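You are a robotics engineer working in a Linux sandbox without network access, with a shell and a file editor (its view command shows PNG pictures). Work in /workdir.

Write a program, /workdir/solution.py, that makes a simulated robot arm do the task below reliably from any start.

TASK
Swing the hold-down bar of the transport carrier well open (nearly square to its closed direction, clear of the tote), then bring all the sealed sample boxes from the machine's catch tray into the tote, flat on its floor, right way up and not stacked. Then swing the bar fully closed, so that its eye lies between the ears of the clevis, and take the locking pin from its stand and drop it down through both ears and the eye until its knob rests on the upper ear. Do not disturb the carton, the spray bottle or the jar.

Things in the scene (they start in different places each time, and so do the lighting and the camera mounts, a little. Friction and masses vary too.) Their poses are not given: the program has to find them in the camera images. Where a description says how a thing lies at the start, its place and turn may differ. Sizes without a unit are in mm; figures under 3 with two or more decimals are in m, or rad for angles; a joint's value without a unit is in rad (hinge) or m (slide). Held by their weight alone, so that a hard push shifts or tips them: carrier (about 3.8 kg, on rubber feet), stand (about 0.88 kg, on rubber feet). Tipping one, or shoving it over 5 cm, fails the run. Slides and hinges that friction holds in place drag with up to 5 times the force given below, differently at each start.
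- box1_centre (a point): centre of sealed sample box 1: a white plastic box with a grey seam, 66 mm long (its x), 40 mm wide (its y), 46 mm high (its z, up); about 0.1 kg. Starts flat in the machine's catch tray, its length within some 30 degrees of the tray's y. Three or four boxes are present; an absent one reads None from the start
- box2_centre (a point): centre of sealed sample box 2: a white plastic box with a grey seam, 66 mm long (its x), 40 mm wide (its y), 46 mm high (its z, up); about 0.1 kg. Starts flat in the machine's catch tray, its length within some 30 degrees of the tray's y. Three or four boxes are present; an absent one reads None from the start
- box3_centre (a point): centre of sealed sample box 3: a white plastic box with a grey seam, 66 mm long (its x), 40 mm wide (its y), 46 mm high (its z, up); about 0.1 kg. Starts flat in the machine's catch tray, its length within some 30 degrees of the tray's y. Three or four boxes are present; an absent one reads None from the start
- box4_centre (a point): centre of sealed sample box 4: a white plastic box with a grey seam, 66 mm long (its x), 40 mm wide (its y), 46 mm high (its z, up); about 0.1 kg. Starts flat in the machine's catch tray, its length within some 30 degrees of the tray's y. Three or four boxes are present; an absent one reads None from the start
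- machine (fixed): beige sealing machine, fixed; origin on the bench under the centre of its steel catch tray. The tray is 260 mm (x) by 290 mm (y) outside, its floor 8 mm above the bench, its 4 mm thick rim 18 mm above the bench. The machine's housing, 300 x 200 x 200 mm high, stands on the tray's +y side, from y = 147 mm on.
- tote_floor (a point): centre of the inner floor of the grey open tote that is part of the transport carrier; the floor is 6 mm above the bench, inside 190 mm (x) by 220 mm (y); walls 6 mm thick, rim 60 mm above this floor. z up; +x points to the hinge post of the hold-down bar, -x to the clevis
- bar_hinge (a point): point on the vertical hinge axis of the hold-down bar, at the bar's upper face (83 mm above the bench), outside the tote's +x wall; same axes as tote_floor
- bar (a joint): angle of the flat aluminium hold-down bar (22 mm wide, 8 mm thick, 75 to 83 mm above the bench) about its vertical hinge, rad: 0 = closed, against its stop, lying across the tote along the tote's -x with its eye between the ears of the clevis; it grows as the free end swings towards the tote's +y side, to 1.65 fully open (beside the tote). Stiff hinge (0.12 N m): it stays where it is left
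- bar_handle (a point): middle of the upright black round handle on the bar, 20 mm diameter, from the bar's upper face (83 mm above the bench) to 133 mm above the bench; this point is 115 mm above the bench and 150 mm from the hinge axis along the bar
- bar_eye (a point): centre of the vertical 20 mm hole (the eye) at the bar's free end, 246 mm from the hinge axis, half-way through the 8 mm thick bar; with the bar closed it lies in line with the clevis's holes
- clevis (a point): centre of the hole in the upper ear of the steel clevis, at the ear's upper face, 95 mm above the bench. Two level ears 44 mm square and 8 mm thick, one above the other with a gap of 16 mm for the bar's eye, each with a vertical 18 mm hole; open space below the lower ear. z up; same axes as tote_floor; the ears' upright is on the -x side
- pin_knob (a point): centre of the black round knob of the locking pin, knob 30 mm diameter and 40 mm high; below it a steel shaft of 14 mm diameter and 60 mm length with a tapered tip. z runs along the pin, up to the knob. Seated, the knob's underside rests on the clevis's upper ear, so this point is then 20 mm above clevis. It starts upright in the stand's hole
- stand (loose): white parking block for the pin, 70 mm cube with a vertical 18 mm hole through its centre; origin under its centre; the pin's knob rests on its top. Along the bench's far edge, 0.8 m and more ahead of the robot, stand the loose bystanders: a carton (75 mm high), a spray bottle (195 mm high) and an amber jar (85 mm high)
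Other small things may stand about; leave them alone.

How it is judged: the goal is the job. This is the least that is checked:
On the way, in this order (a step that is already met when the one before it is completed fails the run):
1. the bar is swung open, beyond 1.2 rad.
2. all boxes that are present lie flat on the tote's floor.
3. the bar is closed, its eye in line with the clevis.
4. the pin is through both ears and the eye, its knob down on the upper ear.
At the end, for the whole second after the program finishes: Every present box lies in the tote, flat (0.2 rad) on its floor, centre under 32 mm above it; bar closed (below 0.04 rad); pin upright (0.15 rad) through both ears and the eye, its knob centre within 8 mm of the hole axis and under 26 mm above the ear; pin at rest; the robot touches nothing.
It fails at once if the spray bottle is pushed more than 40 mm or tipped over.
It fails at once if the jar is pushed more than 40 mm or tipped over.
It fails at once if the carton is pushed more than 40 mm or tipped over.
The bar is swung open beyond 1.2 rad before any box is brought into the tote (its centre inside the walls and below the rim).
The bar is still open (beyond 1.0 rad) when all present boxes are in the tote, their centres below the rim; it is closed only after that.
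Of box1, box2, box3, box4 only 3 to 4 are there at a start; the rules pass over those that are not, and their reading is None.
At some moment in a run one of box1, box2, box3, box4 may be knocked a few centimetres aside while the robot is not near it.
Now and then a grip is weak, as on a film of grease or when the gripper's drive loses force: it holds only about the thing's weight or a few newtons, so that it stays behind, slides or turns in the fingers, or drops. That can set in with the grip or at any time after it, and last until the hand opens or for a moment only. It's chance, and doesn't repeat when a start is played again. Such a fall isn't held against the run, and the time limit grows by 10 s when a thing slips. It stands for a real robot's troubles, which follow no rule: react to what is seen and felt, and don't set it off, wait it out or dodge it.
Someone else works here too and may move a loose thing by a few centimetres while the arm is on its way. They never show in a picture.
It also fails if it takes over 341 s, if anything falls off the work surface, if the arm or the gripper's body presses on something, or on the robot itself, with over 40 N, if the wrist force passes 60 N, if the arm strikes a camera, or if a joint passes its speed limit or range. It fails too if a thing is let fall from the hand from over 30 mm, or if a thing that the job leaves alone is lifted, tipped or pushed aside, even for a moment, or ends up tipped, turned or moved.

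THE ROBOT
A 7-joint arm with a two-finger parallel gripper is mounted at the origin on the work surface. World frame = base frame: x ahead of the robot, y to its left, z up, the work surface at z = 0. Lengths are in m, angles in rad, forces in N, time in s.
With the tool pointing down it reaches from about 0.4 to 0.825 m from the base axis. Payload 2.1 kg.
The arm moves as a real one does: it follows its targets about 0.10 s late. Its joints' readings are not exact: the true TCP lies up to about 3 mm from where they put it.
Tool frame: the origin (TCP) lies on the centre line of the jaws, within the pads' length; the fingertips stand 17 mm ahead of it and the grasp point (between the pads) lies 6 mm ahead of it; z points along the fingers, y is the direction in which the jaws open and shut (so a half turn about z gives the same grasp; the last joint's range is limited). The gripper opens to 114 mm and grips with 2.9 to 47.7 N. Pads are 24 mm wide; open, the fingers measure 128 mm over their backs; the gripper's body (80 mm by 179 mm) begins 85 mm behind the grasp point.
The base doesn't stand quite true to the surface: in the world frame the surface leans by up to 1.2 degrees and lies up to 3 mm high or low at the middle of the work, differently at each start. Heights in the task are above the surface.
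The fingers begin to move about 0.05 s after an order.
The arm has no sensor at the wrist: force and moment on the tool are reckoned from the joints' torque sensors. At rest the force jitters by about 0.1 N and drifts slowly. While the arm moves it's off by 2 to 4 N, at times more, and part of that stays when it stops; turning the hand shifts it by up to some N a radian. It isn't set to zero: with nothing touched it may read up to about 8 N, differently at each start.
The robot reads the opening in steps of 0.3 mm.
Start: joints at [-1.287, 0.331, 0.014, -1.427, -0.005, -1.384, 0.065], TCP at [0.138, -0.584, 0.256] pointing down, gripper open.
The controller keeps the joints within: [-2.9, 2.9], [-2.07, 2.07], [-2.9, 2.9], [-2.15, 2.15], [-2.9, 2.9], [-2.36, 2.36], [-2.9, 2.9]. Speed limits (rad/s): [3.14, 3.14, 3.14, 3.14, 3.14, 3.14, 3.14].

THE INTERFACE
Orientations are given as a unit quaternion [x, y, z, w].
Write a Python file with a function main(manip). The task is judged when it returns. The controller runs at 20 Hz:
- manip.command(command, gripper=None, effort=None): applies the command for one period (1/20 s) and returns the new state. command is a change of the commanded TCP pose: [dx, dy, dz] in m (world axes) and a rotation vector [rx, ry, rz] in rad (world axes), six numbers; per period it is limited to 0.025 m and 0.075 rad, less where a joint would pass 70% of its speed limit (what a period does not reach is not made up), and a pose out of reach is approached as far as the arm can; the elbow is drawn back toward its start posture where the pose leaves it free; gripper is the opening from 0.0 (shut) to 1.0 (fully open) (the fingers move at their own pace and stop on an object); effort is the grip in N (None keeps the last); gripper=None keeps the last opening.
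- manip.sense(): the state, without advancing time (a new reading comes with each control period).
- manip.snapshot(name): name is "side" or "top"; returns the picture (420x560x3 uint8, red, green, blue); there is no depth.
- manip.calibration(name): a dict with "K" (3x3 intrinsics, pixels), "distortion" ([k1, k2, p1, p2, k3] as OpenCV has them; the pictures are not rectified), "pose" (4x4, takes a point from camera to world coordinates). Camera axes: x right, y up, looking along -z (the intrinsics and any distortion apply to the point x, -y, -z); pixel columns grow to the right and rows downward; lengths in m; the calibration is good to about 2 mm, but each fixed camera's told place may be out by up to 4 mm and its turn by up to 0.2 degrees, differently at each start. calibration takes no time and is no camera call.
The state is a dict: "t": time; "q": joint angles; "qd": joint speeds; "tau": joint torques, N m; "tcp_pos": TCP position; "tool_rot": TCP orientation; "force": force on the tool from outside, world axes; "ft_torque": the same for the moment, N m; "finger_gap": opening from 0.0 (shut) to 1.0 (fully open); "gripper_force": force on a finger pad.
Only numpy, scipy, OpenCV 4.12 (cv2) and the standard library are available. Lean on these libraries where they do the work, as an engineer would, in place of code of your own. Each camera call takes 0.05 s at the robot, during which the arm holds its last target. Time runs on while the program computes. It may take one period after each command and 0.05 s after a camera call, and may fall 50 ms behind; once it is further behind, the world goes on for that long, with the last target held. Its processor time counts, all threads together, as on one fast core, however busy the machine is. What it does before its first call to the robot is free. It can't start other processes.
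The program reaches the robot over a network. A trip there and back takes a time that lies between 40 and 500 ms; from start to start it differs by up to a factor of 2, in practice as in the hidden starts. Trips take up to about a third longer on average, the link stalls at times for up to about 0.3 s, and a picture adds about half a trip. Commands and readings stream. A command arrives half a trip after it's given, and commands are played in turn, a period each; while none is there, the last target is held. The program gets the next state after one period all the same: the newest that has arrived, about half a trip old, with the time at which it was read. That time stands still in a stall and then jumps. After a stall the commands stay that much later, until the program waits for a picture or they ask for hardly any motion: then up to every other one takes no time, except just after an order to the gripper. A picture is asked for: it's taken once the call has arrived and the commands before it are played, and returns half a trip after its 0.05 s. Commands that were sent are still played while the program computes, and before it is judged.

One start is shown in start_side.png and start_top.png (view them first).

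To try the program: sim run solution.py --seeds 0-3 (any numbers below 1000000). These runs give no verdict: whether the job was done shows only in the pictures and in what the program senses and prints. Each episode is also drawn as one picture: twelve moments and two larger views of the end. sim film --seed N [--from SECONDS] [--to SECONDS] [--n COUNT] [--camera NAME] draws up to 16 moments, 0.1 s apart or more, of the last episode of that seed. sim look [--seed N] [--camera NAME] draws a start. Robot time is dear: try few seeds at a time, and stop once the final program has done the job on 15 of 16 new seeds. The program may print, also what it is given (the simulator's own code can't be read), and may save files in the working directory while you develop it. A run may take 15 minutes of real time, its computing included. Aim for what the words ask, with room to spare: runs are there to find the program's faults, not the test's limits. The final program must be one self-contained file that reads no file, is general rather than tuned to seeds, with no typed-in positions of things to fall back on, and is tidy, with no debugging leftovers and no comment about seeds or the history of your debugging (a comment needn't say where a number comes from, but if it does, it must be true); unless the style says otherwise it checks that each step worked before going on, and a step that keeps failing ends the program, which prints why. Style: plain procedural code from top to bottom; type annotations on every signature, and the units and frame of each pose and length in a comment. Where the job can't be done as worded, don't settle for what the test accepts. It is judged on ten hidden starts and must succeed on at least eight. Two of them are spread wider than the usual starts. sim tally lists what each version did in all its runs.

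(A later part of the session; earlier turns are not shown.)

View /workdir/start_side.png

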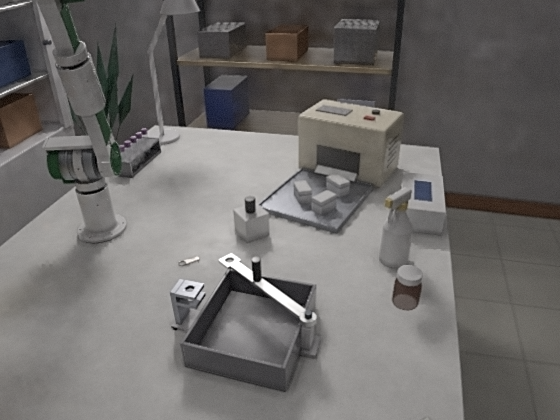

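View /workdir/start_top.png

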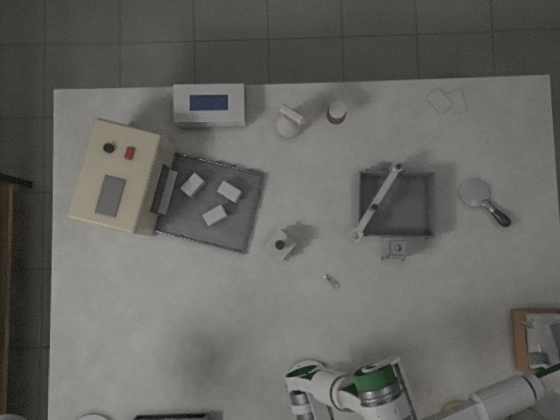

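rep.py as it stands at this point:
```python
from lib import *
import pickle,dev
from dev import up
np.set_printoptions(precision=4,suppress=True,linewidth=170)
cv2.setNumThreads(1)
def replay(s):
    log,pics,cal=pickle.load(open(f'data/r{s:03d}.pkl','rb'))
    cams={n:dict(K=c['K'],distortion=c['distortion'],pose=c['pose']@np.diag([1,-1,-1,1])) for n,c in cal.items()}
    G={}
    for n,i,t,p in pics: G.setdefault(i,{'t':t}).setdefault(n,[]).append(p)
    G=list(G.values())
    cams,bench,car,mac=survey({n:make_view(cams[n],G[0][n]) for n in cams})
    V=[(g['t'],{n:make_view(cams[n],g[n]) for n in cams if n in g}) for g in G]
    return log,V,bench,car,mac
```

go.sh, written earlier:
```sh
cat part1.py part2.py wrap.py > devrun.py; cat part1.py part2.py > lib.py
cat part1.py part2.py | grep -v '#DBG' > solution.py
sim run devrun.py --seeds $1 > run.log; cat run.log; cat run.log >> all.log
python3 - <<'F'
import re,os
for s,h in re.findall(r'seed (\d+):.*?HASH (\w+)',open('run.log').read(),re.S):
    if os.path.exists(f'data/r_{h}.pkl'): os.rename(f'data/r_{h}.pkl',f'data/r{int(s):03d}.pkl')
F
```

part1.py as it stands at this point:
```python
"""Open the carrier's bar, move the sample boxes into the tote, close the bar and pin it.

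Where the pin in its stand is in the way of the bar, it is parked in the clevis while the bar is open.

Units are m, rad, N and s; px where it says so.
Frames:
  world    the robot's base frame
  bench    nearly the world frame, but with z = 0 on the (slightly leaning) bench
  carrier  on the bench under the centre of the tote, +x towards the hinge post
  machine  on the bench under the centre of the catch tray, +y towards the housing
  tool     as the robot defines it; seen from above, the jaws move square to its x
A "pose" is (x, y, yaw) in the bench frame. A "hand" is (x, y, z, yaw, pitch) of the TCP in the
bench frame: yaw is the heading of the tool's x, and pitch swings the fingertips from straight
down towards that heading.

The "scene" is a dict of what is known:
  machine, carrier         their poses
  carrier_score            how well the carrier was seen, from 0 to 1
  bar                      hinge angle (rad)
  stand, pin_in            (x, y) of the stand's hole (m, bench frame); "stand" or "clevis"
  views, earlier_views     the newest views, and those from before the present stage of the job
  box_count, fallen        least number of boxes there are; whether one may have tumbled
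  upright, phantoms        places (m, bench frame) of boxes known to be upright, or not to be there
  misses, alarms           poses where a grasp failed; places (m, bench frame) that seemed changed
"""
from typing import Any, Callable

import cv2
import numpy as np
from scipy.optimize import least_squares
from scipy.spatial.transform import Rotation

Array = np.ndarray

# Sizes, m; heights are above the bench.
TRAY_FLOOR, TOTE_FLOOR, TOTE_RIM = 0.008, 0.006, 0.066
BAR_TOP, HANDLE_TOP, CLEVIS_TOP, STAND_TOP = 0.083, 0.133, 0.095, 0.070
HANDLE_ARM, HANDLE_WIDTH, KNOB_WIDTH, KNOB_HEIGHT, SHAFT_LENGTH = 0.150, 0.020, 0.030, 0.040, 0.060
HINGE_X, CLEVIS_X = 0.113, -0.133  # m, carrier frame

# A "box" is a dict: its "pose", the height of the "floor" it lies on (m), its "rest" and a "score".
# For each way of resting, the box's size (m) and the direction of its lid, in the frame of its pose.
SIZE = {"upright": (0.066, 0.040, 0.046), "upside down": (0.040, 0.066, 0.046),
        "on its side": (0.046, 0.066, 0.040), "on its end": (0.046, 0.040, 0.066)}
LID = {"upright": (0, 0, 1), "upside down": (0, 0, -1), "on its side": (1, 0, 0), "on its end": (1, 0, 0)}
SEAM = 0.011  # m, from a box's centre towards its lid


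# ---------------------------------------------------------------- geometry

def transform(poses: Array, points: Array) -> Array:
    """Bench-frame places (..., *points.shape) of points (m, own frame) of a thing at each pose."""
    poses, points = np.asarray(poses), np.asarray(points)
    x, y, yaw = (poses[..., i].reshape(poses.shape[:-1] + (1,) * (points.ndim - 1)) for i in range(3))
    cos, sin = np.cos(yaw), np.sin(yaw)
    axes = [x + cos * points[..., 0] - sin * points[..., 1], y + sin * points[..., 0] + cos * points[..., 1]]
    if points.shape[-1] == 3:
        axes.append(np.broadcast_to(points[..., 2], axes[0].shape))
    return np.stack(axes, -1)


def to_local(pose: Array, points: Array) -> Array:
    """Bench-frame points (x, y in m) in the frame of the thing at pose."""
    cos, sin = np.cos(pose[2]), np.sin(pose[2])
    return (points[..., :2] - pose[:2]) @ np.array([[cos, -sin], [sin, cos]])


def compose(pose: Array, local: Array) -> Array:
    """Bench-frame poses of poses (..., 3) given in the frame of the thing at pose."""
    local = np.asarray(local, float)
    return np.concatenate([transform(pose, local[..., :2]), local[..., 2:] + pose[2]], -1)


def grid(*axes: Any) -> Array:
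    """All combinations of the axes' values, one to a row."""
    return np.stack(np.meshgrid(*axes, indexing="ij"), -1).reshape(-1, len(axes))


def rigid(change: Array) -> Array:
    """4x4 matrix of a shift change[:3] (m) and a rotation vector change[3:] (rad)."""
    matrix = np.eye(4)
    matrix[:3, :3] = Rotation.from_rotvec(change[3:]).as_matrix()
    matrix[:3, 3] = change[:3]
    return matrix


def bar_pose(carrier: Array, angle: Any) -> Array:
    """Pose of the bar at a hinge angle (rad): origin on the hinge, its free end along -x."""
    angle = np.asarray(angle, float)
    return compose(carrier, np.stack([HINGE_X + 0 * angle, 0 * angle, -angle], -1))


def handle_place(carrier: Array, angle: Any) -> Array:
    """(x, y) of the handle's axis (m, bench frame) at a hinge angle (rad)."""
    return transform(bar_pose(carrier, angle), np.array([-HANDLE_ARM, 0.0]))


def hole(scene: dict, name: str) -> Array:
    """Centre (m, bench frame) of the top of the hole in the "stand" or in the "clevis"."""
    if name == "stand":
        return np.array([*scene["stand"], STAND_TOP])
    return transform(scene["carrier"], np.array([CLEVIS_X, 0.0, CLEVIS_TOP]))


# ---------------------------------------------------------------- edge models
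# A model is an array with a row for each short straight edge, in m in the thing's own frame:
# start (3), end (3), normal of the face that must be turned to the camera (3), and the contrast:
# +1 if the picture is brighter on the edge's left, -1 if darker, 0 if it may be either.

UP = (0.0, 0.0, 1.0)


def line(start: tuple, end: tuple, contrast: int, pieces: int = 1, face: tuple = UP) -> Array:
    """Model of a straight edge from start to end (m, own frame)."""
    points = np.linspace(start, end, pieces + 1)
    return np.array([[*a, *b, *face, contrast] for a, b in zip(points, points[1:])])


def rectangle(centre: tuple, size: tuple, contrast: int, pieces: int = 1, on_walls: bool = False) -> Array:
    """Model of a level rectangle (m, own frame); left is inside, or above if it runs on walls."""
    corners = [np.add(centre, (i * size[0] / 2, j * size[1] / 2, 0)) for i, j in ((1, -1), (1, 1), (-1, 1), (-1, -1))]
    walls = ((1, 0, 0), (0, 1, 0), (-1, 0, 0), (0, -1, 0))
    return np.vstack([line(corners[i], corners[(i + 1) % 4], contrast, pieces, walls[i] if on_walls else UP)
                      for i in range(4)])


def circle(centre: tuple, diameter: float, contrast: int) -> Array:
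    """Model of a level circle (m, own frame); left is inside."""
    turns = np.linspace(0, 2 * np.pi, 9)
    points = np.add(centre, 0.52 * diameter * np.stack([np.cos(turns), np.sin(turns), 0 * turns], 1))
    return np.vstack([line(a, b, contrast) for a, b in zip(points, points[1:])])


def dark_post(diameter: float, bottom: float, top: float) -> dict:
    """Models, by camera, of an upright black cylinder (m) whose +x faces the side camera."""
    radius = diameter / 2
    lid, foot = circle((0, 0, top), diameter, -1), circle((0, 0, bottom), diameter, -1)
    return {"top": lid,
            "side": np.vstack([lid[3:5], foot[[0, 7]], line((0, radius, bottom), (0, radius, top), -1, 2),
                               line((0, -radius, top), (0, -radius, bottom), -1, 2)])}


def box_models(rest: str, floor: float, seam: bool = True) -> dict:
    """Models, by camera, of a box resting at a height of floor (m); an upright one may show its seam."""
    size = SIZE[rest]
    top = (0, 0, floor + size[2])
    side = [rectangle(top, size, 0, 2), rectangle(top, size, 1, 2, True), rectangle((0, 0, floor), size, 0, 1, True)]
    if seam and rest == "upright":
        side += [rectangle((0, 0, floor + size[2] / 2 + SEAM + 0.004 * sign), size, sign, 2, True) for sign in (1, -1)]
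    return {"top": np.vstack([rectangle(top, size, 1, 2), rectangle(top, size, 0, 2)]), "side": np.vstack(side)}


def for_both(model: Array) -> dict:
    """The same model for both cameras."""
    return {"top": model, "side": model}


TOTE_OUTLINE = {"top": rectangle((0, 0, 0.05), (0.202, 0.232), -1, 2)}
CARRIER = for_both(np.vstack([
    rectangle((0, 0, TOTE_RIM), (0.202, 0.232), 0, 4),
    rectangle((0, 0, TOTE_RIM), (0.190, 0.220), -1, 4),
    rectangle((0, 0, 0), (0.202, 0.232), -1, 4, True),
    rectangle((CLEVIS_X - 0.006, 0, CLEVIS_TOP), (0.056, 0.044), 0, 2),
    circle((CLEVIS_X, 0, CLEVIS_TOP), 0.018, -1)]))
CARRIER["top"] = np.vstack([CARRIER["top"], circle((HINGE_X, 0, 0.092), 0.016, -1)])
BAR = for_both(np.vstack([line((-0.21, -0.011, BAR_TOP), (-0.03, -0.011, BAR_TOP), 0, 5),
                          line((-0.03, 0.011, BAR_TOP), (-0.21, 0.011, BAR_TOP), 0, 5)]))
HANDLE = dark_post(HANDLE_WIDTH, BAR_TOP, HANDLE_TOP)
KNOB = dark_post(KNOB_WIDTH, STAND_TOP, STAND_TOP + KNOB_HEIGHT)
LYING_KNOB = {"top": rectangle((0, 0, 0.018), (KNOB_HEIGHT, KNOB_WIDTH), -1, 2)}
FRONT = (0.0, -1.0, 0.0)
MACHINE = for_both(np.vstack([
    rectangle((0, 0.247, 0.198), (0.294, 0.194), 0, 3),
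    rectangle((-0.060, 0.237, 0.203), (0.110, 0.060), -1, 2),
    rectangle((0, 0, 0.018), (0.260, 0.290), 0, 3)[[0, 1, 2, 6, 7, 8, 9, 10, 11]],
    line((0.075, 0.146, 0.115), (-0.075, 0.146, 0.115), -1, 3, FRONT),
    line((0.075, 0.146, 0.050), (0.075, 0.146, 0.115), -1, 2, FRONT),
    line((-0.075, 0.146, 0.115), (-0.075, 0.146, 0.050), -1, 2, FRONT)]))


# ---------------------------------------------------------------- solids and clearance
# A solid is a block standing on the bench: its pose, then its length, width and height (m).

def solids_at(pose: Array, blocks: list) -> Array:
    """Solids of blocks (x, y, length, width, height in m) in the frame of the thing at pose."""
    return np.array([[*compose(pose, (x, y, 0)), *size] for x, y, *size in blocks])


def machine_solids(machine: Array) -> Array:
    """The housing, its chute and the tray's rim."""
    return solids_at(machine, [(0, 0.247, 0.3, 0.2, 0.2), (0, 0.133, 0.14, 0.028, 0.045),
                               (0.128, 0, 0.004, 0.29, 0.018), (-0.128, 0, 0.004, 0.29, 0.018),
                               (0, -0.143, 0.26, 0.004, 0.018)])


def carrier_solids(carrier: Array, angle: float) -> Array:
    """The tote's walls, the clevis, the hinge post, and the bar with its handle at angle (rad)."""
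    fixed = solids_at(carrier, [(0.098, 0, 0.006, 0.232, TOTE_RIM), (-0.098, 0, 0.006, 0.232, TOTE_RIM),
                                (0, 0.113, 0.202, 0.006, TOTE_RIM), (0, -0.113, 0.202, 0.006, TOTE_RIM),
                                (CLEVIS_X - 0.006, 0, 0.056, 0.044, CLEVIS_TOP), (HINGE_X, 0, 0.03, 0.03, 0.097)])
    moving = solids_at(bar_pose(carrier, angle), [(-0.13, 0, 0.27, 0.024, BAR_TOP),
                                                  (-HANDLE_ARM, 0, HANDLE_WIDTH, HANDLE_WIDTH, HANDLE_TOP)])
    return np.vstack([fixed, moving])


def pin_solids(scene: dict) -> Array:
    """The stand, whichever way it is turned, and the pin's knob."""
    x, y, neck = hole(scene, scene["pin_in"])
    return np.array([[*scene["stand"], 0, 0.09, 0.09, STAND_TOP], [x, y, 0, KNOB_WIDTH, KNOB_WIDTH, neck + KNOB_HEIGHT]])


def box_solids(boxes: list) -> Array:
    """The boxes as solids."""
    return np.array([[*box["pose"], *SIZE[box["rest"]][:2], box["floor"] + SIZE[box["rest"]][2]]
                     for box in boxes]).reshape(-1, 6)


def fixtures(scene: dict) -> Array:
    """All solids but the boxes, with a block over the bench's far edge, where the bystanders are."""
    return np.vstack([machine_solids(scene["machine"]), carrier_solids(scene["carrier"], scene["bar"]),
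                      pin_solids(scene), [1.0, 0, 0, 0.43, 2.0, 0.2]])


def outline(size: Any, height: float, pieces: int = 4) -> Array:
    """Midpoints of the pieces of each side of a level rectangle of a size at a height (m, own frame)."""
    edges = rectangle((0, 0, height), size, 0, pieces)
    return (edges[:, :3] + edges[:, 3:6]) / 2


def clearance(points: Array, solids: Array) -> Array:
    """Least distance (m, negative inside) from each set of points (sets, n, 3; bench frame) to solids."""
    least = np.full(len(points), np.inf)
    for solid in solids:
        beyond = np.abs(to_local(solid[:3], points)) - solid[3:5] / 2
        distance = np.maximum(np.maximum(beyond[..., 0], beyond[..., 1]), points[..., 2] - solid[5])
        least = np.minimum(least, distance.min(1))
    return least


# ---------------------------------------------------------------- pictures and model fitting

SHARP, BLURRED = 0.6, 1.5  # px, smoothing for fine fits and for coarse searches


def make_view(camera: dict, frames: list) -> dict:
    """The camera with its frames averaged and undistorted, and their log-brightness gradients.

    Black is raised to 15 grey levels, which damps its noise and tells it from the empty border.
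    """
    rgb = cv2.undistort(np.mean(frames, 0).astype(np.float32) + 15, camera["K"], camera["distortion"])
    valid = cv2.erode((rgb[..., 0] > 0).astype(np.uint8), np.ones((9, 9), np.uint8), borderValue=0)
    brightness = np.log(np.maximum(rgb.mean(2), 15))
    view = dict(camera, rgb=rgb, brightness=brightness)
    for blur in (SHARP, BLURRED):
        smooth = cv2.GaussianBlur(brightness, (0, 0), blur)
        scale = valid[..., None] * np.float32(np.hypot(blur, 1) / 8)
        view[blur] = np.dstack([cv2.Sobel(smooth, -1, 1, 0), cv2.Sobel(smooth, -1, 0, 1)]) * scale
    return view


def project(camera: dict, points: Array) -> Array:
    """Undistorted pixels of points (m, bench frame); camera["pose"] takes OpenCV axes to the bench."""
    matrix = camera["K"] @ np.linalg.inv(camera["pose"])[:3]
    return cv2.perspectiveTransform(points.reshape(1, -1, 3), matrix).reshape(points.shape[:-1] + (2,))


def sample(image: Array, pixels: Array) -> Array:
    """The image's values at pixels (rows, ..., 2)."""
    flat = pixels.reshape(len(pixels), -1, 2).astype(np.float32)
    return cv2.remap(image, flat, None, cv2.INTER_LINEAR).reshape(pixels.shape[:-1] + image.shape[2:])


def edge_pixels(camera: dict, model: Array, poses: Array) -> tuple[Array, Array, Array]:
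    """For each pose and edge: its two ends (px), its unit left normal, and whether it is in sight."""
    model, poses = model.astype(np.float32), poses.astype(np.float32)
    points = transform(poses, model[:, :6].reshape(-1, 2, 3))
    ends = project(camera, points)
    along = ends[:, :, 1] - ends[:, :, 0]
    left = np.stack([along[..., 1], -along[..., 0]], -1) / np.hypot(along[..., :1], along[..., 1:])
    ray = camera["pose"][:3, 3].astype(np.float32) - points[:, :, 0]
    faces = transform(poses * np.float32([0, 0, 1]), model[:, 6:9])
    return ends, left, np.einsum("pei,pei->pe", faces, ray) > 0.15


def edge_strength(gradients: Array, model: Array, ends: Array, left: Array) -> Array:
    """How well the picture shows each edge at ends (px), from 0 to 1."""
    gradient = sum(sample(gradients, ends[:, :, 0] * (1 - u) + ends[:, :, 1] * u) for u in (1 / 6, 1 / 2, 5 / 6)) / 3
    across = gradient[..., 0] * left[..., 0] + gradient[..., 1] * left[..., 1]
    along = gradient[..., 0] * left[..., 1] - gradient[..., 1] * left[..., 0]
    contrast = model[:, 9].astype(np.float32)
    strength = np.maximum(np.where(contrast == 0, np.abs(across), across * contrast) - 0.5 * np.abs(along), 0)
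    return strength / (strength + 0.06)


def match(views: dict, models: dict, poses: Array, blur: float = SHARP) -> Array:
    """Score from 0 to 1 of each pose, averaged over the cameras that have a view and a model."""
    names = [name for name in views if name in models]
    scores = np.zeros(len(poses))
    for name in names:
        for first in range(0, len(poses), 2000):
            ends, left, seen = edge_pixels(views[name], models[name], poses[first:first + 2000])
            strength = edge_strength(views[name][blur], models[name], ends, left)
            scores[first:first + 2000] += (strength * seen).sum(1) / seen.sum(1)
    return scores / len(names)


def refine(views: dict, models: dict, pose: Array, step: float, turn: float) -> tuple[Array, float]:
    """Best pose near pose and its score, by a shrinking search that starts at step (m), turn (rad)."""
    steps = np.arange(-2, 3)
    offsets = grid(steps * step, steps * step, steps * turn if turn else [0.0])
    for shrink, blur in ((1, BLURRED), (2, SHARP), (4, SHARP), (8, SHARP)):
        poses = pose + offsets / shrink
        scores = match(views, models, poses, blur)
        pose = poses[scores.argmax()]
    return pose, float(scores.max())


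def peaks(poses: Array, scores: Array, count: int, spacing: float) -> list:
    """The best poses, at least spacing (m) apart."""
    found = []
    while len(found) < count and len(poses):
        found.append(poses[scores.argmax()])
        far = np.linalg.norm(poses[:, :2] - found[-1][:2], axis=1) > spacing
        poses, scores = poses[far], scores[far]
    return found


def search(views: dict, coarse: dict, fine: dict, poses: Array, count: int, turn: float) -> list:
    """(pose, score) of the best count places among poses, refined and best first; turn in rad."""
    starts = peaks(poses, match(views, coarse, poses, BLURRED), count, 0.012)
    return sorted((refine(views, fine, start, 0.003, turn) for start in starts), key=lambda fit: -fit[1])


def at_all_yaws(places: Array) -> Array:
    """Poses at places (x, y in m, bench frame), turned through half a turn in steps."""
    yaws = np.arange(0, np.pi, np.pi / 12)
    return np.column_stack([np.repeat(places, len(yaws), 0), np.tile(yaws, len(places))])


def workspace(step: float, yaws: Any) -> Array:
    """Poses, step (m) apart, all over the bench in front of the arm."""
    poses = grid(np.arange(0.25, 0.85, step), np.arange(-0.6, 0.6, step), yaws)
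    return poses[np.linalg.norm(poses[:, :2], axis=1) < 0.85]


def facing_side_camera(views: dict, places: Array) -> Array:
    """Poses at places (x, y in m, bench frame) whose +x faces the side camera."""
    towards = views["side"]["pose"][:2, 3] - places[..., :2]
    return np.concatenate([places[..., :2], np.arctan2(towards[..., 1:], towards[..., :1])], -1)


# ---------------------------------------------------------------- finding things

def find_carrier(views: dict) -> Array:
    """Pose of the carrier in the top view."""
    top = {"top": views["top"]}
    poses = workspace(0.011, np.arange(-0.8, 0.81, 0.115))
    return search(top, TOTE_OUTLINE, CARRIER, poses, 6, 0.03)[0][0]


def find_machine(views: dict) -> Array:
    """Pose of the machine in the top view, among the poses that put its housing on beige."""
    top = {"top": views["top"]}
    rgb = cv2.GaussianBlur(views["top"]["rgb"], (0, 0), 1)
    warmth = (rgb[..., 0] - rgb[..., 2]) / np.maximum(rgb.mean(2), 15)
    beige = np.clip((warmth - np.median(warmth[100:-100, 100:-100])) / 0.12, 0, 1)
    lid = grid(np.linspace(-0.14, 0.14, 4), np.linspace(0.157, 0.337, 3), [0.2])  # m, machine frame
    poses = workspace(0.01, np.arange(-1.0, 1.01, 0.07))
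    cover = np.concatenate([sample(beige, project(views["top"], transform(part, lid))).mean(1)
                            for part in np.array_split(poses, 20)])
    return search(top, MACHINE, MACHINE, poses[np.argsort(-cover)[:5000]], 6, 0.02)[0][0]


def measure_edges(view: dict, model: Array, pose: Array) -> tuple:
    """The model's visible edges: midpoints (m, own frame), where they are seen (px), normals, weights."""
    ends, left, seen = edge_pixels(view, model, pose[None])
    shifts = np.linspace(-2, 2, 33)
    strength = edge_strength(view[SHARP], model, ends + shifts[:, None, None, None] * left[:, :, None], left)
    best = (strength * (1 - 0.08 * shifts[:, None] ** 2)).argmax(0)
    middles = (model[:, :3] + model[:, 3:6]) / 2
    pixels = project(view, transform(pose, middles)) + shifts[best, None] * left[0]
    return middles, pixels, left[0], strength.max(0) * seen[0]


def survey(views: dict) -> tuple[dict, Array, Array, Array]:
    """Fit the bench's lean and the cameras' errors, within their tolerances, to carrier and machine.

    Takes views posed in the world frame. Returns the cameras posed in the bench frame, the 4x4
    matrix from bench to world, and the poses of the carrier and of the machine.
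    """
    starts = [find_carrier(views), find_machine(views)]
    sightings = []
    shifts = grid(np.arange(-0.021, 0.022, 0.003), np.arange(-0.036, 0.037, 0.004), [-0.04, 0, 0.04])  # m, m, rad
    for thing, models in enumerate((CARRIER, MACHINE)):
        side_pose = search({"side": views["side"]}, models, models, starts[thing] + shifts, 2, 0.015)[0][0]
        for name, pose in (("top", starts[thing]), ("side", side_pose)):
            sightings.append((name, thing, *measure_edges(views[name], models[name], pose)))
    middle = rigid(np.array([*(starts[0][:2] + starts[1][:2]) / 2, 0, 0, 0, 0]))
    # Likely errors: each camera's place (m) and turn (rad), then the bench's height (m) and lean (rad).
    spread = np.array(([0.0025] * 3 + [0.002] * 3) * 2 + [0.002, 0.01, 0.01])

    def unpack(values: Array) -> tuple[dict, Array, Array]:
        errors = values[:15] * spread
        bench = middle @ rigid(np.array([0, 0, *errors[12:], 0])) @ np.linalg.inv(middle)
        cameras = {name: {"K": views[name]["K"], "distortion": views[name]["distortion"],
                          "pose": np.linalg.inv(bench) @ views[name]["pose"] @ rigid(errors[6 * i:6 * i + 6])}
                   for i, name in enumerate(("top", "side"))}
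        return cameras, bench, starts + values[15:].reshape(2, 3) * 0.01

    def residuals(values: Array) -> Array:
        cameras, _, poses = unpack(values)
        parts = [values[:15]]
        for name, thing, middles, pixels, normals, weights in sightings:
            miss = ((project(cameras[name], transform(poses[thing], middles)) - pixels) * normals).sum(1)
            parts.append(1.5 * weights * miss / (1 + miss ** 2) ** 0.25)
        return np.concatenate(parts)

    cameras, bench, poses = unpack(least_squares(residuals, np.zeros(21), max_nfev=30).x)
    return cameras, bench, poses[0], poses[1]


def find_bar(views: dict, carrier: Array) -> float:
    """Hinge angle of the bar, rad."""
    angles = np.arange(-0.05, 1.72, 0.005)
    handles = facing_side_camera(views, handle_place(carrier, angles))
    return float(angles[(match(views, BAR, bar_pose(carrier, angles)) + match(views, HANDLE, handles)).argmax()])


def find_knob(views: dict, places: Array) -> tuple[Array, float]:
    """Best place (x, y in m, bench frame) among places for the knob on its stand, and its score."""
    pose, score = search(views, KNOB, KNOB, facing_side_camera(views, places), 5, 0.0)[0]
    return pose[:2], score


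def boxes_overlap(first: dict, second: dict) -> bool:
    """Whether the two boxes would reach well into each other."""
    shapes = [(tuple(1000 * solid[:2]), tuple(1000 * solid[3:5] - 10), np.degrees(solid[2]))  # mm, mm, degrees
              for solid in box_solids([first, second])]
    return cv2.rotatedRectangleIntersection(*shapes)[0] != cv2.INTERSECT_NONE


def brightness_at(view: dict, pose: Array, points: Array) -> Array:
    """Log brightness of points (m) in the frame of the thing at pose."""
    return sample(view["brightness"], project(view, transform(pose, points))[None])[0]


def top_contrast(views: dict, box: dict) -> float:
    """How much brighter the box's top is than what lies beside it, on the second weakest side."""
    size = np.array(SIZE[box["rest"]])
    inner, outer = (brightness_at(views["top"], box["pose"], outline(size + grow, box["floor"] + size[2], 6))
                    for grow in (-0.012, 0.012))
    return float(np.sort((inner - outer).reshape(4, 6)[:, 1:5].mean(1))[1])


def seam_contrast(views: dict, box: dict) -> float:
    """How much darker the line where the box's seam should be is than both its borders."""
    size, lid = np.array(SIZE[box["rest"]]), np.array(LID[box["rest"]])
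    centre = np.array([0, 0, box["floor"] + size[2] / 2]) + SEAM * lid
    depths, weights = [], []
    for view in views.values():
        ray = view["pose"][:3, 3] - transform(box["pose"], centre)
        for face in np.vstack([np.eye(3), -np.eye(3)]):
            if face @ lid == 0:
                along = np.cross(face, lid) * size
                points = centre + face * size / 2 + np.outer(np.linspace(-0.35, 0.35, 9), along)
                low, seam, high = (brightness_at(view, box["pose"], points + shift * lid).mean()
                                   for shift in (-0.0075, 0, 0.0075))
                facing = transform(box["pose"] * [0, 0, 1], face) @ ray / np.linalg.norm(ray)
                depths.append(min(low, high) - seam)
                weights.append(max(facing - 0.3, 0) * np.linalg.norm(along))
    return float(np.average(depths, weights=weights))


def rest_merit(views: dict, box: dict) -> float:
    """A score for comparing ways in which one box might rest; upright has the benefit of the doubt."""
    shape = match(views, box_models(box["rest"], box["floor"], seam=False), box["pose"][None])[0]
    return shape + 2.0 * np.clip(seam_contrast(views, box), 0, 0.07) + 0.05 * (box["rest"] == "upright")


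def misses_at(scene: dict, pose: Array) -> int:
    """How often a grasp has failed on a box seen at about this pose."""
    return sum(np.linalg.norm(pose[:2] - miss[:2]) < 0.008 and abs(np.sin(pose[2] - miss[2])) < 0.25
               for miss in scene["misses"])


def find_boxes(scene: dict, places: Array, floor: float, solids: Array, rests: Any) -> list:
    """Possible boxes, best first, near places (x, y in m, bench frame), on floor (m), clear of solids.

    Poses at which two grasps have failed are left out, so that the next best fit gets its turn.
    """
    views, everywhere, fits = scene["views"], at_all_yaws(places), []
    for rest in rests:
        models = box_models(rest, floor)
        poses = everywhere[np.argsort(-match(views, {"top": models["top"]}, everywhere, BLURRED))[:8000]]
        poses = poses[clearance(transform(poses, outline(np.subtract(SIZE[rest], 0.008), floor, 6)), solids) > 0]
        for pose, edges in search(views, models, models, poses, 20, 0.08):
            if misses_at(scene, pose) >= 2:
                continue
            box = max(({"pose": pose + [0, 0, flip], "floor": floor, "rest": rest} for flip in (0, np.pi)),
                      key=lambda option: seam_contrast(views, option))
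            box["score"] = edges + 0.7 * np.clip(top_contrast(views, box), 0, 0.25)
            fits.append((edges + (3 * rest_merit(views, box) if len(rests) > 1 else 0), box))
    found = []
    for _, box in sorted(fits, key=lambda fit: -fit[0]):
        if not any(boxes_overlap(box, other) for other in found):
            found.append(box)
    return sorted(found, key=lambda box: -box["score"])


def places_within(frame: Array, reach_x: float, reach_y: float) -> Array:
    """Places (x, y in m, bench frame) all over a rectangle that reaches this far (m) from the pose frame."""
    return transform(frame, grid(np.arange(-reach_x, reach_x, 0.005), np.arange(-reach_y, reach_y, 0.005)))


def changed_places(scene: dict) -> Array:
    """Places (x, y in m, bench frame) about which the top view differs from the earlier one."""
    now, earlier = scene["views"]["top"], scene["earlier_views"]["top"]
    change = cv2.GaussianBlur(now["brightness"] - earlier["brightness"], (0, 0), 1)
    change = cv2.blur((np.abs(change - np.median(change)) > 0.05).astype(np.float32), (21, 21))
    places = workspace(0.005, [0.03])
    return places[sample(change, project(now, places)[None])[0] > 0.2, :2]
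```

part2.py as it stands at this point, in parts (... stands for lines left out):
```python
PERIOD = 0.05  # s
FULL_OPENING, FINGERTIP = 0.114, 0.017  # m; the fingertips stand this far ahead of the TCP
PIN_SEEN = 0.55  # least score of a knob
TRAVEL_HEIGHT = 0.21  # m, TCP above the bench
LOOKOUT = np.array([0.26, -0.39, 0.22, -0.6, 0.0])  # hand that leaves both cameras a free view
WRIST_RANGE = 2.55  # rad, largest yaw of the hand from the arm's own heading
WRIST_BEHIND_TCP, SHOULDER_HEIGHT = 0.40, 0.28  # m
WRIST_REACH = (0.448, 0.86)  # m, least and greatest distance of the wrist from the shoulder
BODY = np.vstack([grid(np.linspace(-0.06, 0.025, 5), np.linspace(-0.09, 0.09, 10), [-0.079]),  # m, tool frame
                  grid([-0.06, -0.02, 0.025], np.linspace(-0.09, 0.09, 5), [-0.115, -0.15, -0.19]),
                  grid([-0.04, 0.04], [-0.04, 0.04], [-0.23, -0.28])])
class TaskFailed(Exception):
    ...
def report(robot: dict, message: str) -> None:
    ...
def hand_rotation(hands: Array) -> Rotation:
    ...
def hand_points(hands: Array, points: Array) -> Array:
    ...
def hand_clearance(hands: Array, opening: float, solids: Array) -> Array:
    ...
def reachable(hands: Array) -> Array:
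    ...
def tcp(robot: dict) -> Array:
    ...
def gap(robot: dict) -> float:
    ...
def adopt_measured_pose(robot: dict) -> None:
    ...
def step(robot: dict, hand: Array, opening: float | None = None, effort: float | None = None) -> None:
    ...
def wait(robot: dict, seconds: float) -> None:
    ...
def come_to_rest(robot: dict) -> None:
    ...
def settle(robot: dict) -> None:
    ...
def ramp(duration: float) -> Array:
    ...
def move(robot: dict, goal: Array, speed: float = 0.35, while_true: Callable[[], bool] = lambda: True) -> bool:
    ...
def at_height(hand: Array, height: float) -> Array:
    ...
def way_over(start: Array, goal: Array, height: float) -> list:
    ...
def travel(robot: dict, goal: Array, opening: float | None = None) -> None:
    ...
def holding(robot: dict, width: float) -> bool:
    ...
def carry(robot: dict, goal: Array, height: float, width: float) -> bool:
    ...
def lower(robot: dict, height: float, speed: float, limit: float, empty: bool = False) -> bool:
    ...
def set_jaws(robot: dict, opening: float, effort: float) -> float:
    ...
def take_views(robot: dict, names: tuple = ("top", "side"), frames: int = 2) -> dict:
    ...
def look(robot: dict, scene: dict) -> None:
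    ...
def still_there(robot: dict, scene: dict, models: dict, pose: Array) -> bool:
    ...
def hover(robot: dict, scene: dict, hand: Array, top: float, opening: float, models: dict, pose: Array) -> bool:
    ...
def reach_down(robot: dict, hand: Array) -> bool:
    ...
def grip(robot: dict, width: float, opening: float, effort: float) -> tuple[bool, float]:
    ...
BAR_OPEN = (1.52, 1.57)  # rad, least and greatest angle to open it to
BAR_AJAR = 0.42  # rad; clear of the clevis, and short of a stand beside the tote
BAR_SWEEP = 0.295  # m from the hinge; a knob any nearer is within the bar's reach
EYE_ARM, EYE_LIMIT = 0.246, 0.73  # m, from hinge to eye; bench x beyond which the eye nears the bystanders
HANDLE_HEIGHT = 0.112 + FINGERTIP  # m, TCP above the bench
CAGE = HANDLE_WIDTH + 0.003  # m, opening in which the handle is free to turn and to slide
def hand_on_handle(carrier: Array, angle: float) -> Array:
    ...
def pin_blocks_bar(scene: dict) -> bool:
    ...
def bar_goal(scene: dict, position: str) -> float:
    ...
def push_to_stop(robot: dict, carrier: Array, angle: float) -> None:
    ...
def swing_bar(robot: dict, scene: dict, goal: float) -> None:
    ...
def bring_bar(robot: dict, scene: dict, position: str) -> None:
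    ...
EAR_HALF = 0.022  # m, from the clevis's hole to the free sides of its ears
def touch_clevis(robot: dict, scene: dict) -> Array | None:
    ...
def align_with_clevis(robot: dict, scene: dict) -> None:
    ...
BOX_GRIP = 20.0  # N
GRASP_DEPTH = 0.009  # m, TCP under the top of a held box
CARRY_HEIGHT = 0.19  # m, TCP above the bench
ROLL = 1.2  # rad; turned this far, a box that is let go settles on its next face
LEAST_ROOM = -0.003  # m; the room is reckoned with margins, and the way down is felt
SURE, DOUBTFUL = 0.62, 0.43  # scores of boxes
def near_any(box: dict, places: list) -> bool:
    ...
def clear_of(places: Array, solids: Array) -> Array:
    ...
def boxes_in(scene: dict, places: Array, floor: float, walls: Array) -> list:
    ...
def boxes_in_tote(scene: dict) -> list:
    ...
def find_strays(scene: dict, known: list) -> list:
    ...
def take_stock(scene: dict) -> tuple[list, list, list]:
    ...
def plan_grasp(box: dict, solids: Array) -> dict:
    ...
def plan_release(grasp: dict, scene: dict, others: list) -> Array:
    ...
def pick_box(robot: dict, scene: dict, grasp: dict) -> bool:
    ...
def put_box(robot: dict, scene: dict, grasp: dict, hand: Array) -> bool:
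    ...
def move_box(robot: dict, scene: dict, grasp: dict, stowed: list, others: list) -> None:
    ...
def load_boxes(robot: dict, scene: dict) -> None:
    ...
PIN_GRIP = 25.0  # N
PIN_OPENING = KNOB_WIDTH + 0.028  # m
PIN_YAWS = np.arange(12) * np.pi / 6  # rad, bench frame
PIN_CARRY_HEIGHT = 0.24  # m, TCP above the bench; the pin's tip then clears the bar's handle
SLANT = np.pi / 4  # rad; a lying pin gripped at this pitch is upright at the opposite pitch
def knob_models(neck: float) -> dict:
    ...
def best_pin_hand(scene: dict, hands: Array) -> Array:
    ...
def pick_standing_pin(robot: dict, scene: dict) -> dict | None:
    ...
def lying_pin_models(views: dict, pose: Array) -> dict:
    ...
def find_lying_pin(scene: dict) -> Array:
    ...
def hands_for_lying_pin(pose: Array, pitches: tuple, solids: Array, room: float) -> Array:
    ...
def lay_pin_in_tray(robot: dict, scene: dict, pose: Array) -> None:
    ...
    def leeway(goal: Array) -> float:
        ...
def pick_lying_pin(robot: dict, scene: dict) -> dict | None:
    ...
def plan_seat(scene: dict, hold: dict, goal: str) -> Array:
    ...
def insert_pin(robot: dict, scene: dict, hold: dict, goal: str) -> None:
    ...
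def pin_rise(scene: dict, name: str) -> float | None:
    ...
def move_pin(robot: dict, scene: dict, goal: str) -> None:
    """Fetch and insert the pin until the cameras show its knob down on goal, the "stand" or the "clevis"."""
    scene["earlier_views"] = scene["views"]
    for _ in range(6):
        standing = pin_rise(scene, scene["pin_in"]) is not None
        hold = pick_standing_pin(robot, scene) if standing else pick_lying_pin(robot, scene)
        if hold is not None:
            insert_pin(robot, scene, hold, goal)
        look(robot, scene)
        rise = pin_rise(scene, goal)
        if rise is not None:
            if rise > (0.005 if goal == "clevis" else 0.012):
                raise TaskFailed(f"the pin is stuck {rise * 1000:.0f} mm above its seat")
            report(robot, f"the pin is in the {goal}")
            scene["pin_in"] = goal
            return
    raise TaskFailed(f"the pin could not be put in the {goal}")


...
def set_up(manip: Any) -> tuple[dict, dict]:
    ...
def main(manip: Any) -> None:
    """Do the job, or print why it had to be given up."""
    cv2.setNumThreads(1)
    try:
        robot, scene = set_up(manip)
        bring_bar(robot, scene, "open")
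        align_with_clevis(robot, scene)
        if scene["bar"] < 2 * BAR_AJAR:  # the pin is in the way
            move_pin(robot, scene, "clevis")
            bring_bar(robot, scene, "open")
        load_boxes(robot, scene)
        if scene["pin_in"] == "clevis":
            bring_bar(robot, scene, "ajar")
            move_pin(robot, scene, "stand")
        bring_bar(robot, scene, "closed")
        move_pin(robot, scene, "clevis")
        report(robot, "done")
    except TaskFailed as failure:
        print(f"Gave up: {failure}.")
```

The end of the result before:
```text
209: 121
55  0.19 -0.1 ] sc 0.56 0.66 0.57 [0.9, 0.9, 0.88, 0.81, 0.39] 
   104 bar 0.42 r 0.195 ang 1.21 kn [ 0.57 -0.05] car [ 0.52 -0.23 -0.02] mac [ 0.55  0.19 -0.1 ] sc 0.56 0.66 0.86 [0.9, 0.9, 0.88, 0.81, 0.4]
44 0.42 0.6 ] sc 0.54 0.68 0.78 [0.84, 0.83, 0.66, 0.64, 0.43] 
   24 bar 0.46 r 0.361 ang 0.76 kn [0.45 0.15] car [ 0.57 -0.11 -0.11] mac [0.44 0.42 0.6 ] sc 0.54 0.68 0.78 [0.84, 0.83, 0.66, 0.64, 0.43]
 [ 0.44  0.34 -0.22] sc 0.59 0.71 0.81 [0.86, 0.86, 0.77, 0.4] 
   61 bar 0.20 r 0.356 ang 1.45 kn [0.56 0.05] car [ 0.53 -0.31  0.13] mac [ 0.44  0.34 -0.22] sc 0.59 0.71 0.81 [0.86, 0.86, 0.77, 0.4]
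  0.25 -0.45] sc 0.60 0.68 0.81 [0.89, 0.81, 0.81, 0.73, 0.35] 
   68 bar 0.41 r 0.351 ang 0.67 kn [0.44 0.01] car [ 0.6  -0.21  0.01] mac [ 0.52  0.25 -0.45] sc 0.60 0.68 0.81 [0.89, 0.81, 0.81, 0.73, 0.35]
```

```bash
cd /workdir && python3 - <<'F'
def sub(path, pairs):
    s=open(path).read()
    for a,b in pairs:
        assert s.count(a)==1,(a,s.count(a))
        s=s.replace(a,b)
    open(path,'w').write(s)
sub('part1.py',[('''0.09, 0.09, STAND_TOP], [x, y''','''0.09, 0.09, STAND_TOP],
                     [x, y''')])
sub('part2.py',[('if scene["bar"] < 2 * BAR_AJAR:  # the pin is in the way','if pin_blocks_bar(scene):'),
('''            if rise > (0.005 if goal == "clevis" else 0.012):
''','''            if rise > (0.005 if scene["bar"] < 0.1 else 0.013):  # m; stricter for locking than for parking
''')])
F
bash go.sh 104 && bash go.sh 53
```

```text
seed 104: ran (229.48 s, 3.32 s of it while the program computed)
  peaks (forces smoothed over 0.04 s; joint_speed as a share of its limit): {'wrist_N': 22.56, 'joint_speed': 0.45}; upsets: ['box1 knocked at 27.2 s']
  printed:
    HASH f3521313
       still 0.63 0.61
    [ 14.0 s] the bar stands at 0.42 rad
       still 0.62 0.61
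       touch 0.05456015501144971 2.988865692168474 [ 0.00023434  0.00600813 -0.00031001]
       touch 0.08212739122776115 2.9533711820840836 [ 4.04396248e-03 -7.02431832e-04  9.02011033e-05]
    [ 23.7 s] felt the clevis [ 5.1 -0.7] mm from where it was seen
       seated stand [0.85 0.78 0.75 0.66 0.6  0.56 0.57 0.56 0.53 0.51 0.49 0.47 0.44]
       still 0.84 0.85
       grip 0.029577347190417474 25.000434815883636 [-0.4  0.3 -0.3]
       still 0.62 0.63
       lateral [-0.3 -0.2 -2.8]
       seated clevis [0.84 0.8  0.71 0.61 0.58 0.54 0.51 0.51 0.45 0.43 0.4  0.37 0.37]
    [ 47.1 s] the pin is in the clevis
       still 0.58 0.57
    [ 61.0 s] the bar stands at 1.55 rad
       found [(0.37, 'ight'), (0.29, 'ight'), (0.25, 'ight'), (0.25, 'ight'), (0.24, 'ight'), (0.19, 'ight')]
       found [(0.9, 'ight'), (0.89, 'ight'), (0.87, 'ight'), (0.83, 'ight')]
    [ 61.0 s] boxes: 0 stowed, 4 to move, 0 doubtful
       grasp upright [ 0.493  0.146  0.045 -1.451 -0.   ] 0.04 0.066 0.013 0.0
       release [0.042 0.052] [ 0.561 -0.177  0.043 -1.595 -0.   ] 0.018999999999999934
       still 0.65 0.66
       grip 0.040776536903294 19.460960626602173 [-0.3 -0.1 -0.2]
       still 0.59 0.56
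       set down at -1.8230177310922664 0.040776536903294
       found [(0.93, 'ight'), (0.32, 'ight'), (0.29, 'ight'), (0.26, 'ight')]
       found [(0.91, 'ight'), (0.87, 'ight'), (0.83, 'ight'), (0.4, 'ight')]
    [ 84.0 s] boxes: 1 stowed, 3 to move, 0 doubtful
       grasp upright [ 0.498  0.228  0.045 -0.09  -0.   ] 0.04 0.066 0.013 0.0
       release [ 0.042 -0.052] [ 0.558 -0.282  0.043 -0.024 -0.   ] 0.019999999999999872
       still 0.67 0.64
       grip 0.04020221948212084 19.959765672683716 [0.4 0.2 0.5]
       still 0.60 0.54
       set down at -1.9772118970074608 0.04020221948212084
       found [(0.93, 'ight'), (0.88, 'ight'), (0.33, 'ight')]
       found [(0.87, 'ight'), (0.82, 'ight'), (0.39, 'ight')]
    [107.4 s] boxes: 2 stowed, 2 to move, 0 doubtful
       grasp upright [ 0.632  0.126  0.045  0.302 -0.   ] 0.04 0.066 0.013 0.0
       release [-0.034  0.052] [ 0.485 -0.175  0.043 -0.024 -0.   ] 0.01972361881695227
       still 0.61 0.65
       grip 0.04020221948212084 19.98521625995636 [-0.5  0.  -0.2]
       still 0.63 0.59
       set down at -1.104634296365016 0.04020221948212084
    [130.0 s] the carrier has moved
       found [(0.93, 'ight'), (0.92, 'ight'), (0.89, 'ight')]
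       found [(0.83, 'ight'), (0.29, 'ight'), (0.29, 'ight'), (0.25, 'ight')]
    [130.0 s] boxes: 3 stowed, 1 to move, 0 doubtful
       grasp upright [ 0.611  0.244  0.045  2.104 -0.   ] 0.066 0.092 0.013 0.0
       release [-0.034 -0.044] [ 0.479 -0.274  0.043 -0.002 -0.   ] 0.01551734862983169
       still 0.58 0.56
       grip 0.06633366214549938 19.869703352451324 [0.9 0.3 0.3]
       still 0.62 0.60
       set down at -1.6787978537452717 0.06633366214549938
       found [(0.93, 'ight'), (0.93, 'ight'), (0.89, 'ight'), (0.87, 'ight')]
       found [(0.34, 'ight'), (0.3, 'ight'), (0.29, 'ight'), (0.29, 'ight')]
    [153.7 s] boxes: 4 stowed, 0 to move, 0 doubtful
       still 0.64 0.62
    [169.1 s] the carrier has moved
    [169.1 s] the bar stands at 0.41 rad
       seated clevis [0.84 0.8  0.71 0.61 0.58 0.54 0.51 0.5  0.45 0.43 0.4  0.37 0.35]
       still 0.86 0.86
       grip 0.029577347190417474 24.99791532754898 [ 0.2 -0.1  0.3]
       lateral [ 0.1 -0.   0.5]
       seated stand [0.86 0.81 0.75 0.64 0.61 0.56 0.54 0.54 0.5  0.48 0.45 0.44 0.43]
    [191.6 s] the pin is in the stand
       still 0.64 0.64
       stop at -0.07200000000000008 [1.6 1.4 1.2 1.2 1.8 1.8 1.8 1.8 1.8 1.8 1.8 1.8 1.8 2.1 2.7 3.5 4.1 4.7]
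    [206.0 s] the bar stands at 0.00 rad
       seated stand [0.86 0.81 0.75 0.63 0.61 0.56 0.55 0.55 0.5  0.48 0.45 0.44 0.43]
       still 0.86 0.85
       grip 0.029577347190417474 24.999052584171295 [-0.3  0.3 -0.2]
       still 0.68 0.69
       lateral [ 0.   0.2 -0.7]
       seated clevis [0.84 0.8  0.7  0.61 0.57 0.54 0.5  0.5  0.47 0.43 0.4  0.36 0.35]
    [227.9 s] the pin is in the clevis
    [227.9 s] done
seed 104 drawn, picture: /workdir/pics/film_138_104.png
1 run
seed 53: ran (224.96 s, 3.11 s of it while the program computed)
  peaks (forces smoothed over 0.04 s; joint_speed as a share of its limit): {'wrist_N': 20.21, 'joint_speed': 0.44}; upsets: ['box3 knocked at 43.2 s']
  printed:
    HASH bb3019f7
       still 0.62 0.61
    [ 13.7 s] the bar stands at 0.41 rad
       still 0.62 0.58
       touch 0.056857424696142335 2.9845745489001274 [-0.00062621  0.00636013 -0.00044927]
       touch 0.07552274088426987 2.9877689480781555 [ 5.66284471e-03 -6.32111400e-05 -3.12798365e-05]
    [ 22.9 s] felt the clevis [3.4 0.8] mm from where it was seen
       seated stand [0.73 0.72 0.7  0.58 0.57 0.54 0.54 0.57 0.57 0.54 0.49 0.47 0.54]
       still 0.63 0.61
       grip 0.029577347190417474 24.999895691871643 [-0.2  1.  -0.1]
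       still 0.62 0.61
       lateral [-0.4  0.2  0.1]
       seated clevis [0.79 0.73 0.64 0.67 0.64 0.55 0.52 0.52 0.47 0.43 0.38 0.35 0.31]
    [ 45.4 s] the pin is in the clevis
       still 0.54 0.53
    [ 59.2 s] the bar stands at 1.56 rad
       found [(0.29, 'ight'), (0.26, 'ight'), (0.26, 'ight'), (0.24, 'ight'), (0.24, 'ight'), (0.21, 'ight')]
       found [(0.86, 'ight'), (0.85, 'ight'), (0.84, 'ight'), (0.72, 'ight')]
    [ 59.2 s] boxes: 0 stowed, 4 to move, 0 doubtful
       grasp upright [ 0.457  0.196  0.045  0.122 -0.   ] 0.04 0.066 0.013 0.0
       release [ 0.042 -0.052] [ 0.578 -0.307  0.043  0.058 -0.   ] 0.019999999999999955
       still 0.61 0.63
       grip 0.04135085432446715 19.270541847799905 [-0.9 -0.3 -0.5]
       still 0.59 0.52
       set down at -0.7898386937049279 0.04135085432446715
    [ 82.2 s] the carrier has moved
       found [(0.87, 'ight'), (0.28, 'ight'), (0.26, 'ight')]
       found [(0.86, 'ight'), (0.86, 'ight'), (0.73, 'ight'), (0.31, 'ight')]
    [ 82.2 s] boxes: 1 stowed, 3 to move, 0 doubtful
       grasp upright [ 0.401  0.208  0.045  1.329 -0.   ] 0.04 0.066 0.013 0.0
       release [0.042 0.052] [ 0.571 -0.204  0.043  1.645 -0.   ] 0.01899999999999997
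       still 0.61 0.60
       grip 0.04048937819270741 19.76773113012314 [-0.8 -0.5 -0.3]
       still 0.61 0.60
       set down at -0.8130165452910065 0.04048937819270741
       found [(0.96, 'ight'), (0.88, 'ight'), (0.33, 'ight')]
       found [(0.85, 'ight'), (0.73, 'ight'), (0.35, 'ight'), (0.29, 'ight')]
    [105.3 s] boxes: 2 stowed, 2 to move, 0 doubtful
       grasp upright [ 0.364  0.308  0.045 -1.167 -0.   ] 0.04 0.066 0.013 0.0
       release [-0.034  0.052] [ 0.496 -0.209  0.043  0.074 -0.   ] 0.018654044889705974
       still 0.60 0.60
       grip 0.04020221948212084 19.99759554862976 [-0.3 -0.4 -0.4]
       still 0.61 0.58
       set down at -0.9140774047275702 0.04020221948212084
       found [(0.96, 'ight'), (0.95, 'ight'), (0.88, 'ight'), (0.35, 'ight')]
       found [(0.72, 'ight'), (0.34, 'ight'), (0.32, 'ight'), (0.32, 'ight'), (0.26, 'ight')]
    [128.2 s] boxes: 3 stowed, 1 to move, 0 doubtful
       grasp upright [ 0.48   0.342  0.045  1.933 -0.   ] 0.04 0.066 0.013 0.0
       release [-0.042 -0.061] [ 0.496 -0.323  0.043  1.645 -0.   ] 0.015252158104588315
       still 0.47 0.50
       grip 0.04135085432446715 19.241238705581054 [-0.5 -0.5 -0.3]
       still 0.62 0.56
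       set down at -0.5783859865342161 0.04135085432446715
    [152.7 s] the carrier has moved
       found [(0.96, 'ight'), (0.96, 'ight'), (0.88, 'ight'), (0.83, 'ight'), (0.39, 'ight')]
       found [(0.33, 'ight'), (0.33, 'ight'), (0.32, 'ight'), (0.31, 'ight')]
    [152.7 s] boxes: 4 stowed, 0 to move, 0 doubtful
       still 0.63 0.60
    [166.8 s] the bar stands at 0.42 rad
       seated clevis [0.79 0.73 0.65 0.67 0.64 0.54 0.52 0.51 0.47 0.43 0.38 0.35 0.31]
       still 0.76 0.76
       grip 0.029577347190417474 24.999764263629913 [ 0.2 -0.2  0.3]
       lateral [ 0.3  0.3 -0.1]
       seated stand [0.83 0.79 0.7  0.57 0.54 0.53 0.5  0.49 0.44 0.43 0.43 0.42 0.41]
    [188.9 s] the pin is in the stand
       still 0.63 0.61
       stop at -0.07200000000000008 [1.  1.  1.  1.  1.1 1.1 1.1 1.1 1.1 1.1 1.1 1.1 1.1 1.7 2.5 3.1 3.7 4.3]
    [202.3 s] the bar stands at -0.01 rad
       seated stand [0.83 0.79 0.7  0.56 0.54 0.53 0.5  0.49 0.45 0.43 0.43 0.42 0.41]
       still 0.81 0.81
       grip 0.029577347190417474 25.001099109649658 [-0.2  1.  -0.2]
       still 0.66 0.67
       lateral [ 0.1  0.4 -0. ]
       seated clevis [0.78 0.72 0.65 0.67 0.64 0.55 0.52 0.5  0.47 0.43 0.37 0.33 0.29]
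    [223.5 s] the pin is in the clevis
    [223.5 s] done
seed 53 drawn, picture: /workdir/pics/film_139_53.png
1 run
```

View /workdir/pics/film_138_104.png

```bash
cd /workdir && sim tally | tail -1; python3 - <<'F'
from rep import *
for s in (104,53):
    log,V,bench,car,mac=replay(s)
    c0=car
    for t,v in V:
        if 'top' in v:
            c,sc=refine(v,CARRIER,c0,.002,.01)
            print(s,round(t),np.round((c-c0)*1e3,1),round(sc,2))
F
```

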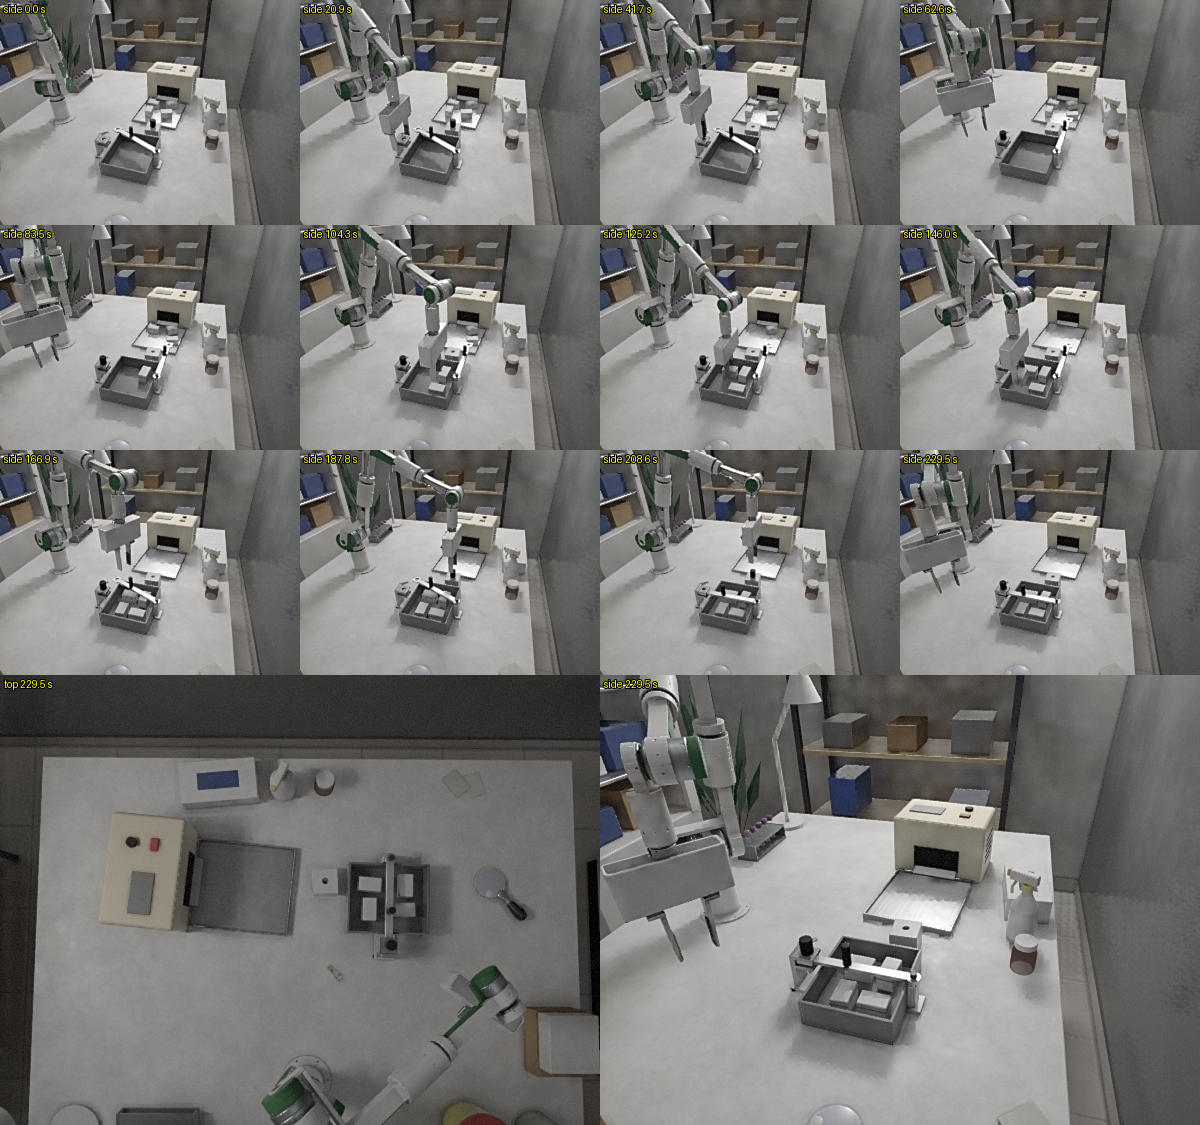

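```text
The program as it stands hasn't run.
104 0 [-0.2  0.3  2.5] 0.56
104 13 [-0.2  0.3  2.5] 0.56
104 46 [-0.5  0.3  5. ] 0.56
104 60 [-0.5  0.3  8.7] 0.58
104 83 [-0.2  0.3  7.5] 0.58
104 106 [-0.2  0.   5. ] 0.59
104 129 [-0.2 -2.  21.2] 0.59
104 153 [ 0.  -0.3  7.5] 0.6
104 168 [-0.2  0.   1.3] 0.58
104 191 [-0.2  0.   2.5] 0.57
104 205 [-0.5  0.   1.3] 0.59
104 227 [-0.5  0.   1.3] 0.59
53 0 [ 1.5 -0.5  0. ] 0.55
53 13 [0.  1.  2.5] 0.57
53 45 [1.2 1.  2.5] 0.52
53 58 [ 0.2 -1.8 15. ] 0.54
53 81 [ 0.  -2.  16.2] 0.54
53 105 [ 0. -1.  5.] 0.55
53 127 [ 0.2 -1.8 16.2] 0.55
53 152 [ 0.  -0.5  2.5] 0.56
53 166 [1.2 1.  2.5] 0.54
53 188 [ 0.5  0.  -5. ] 0.57
53 201 [ 0.5 -0.7  1.3] 0.57
53 223 [ 0.8 -1.   6.2] 0.54
```

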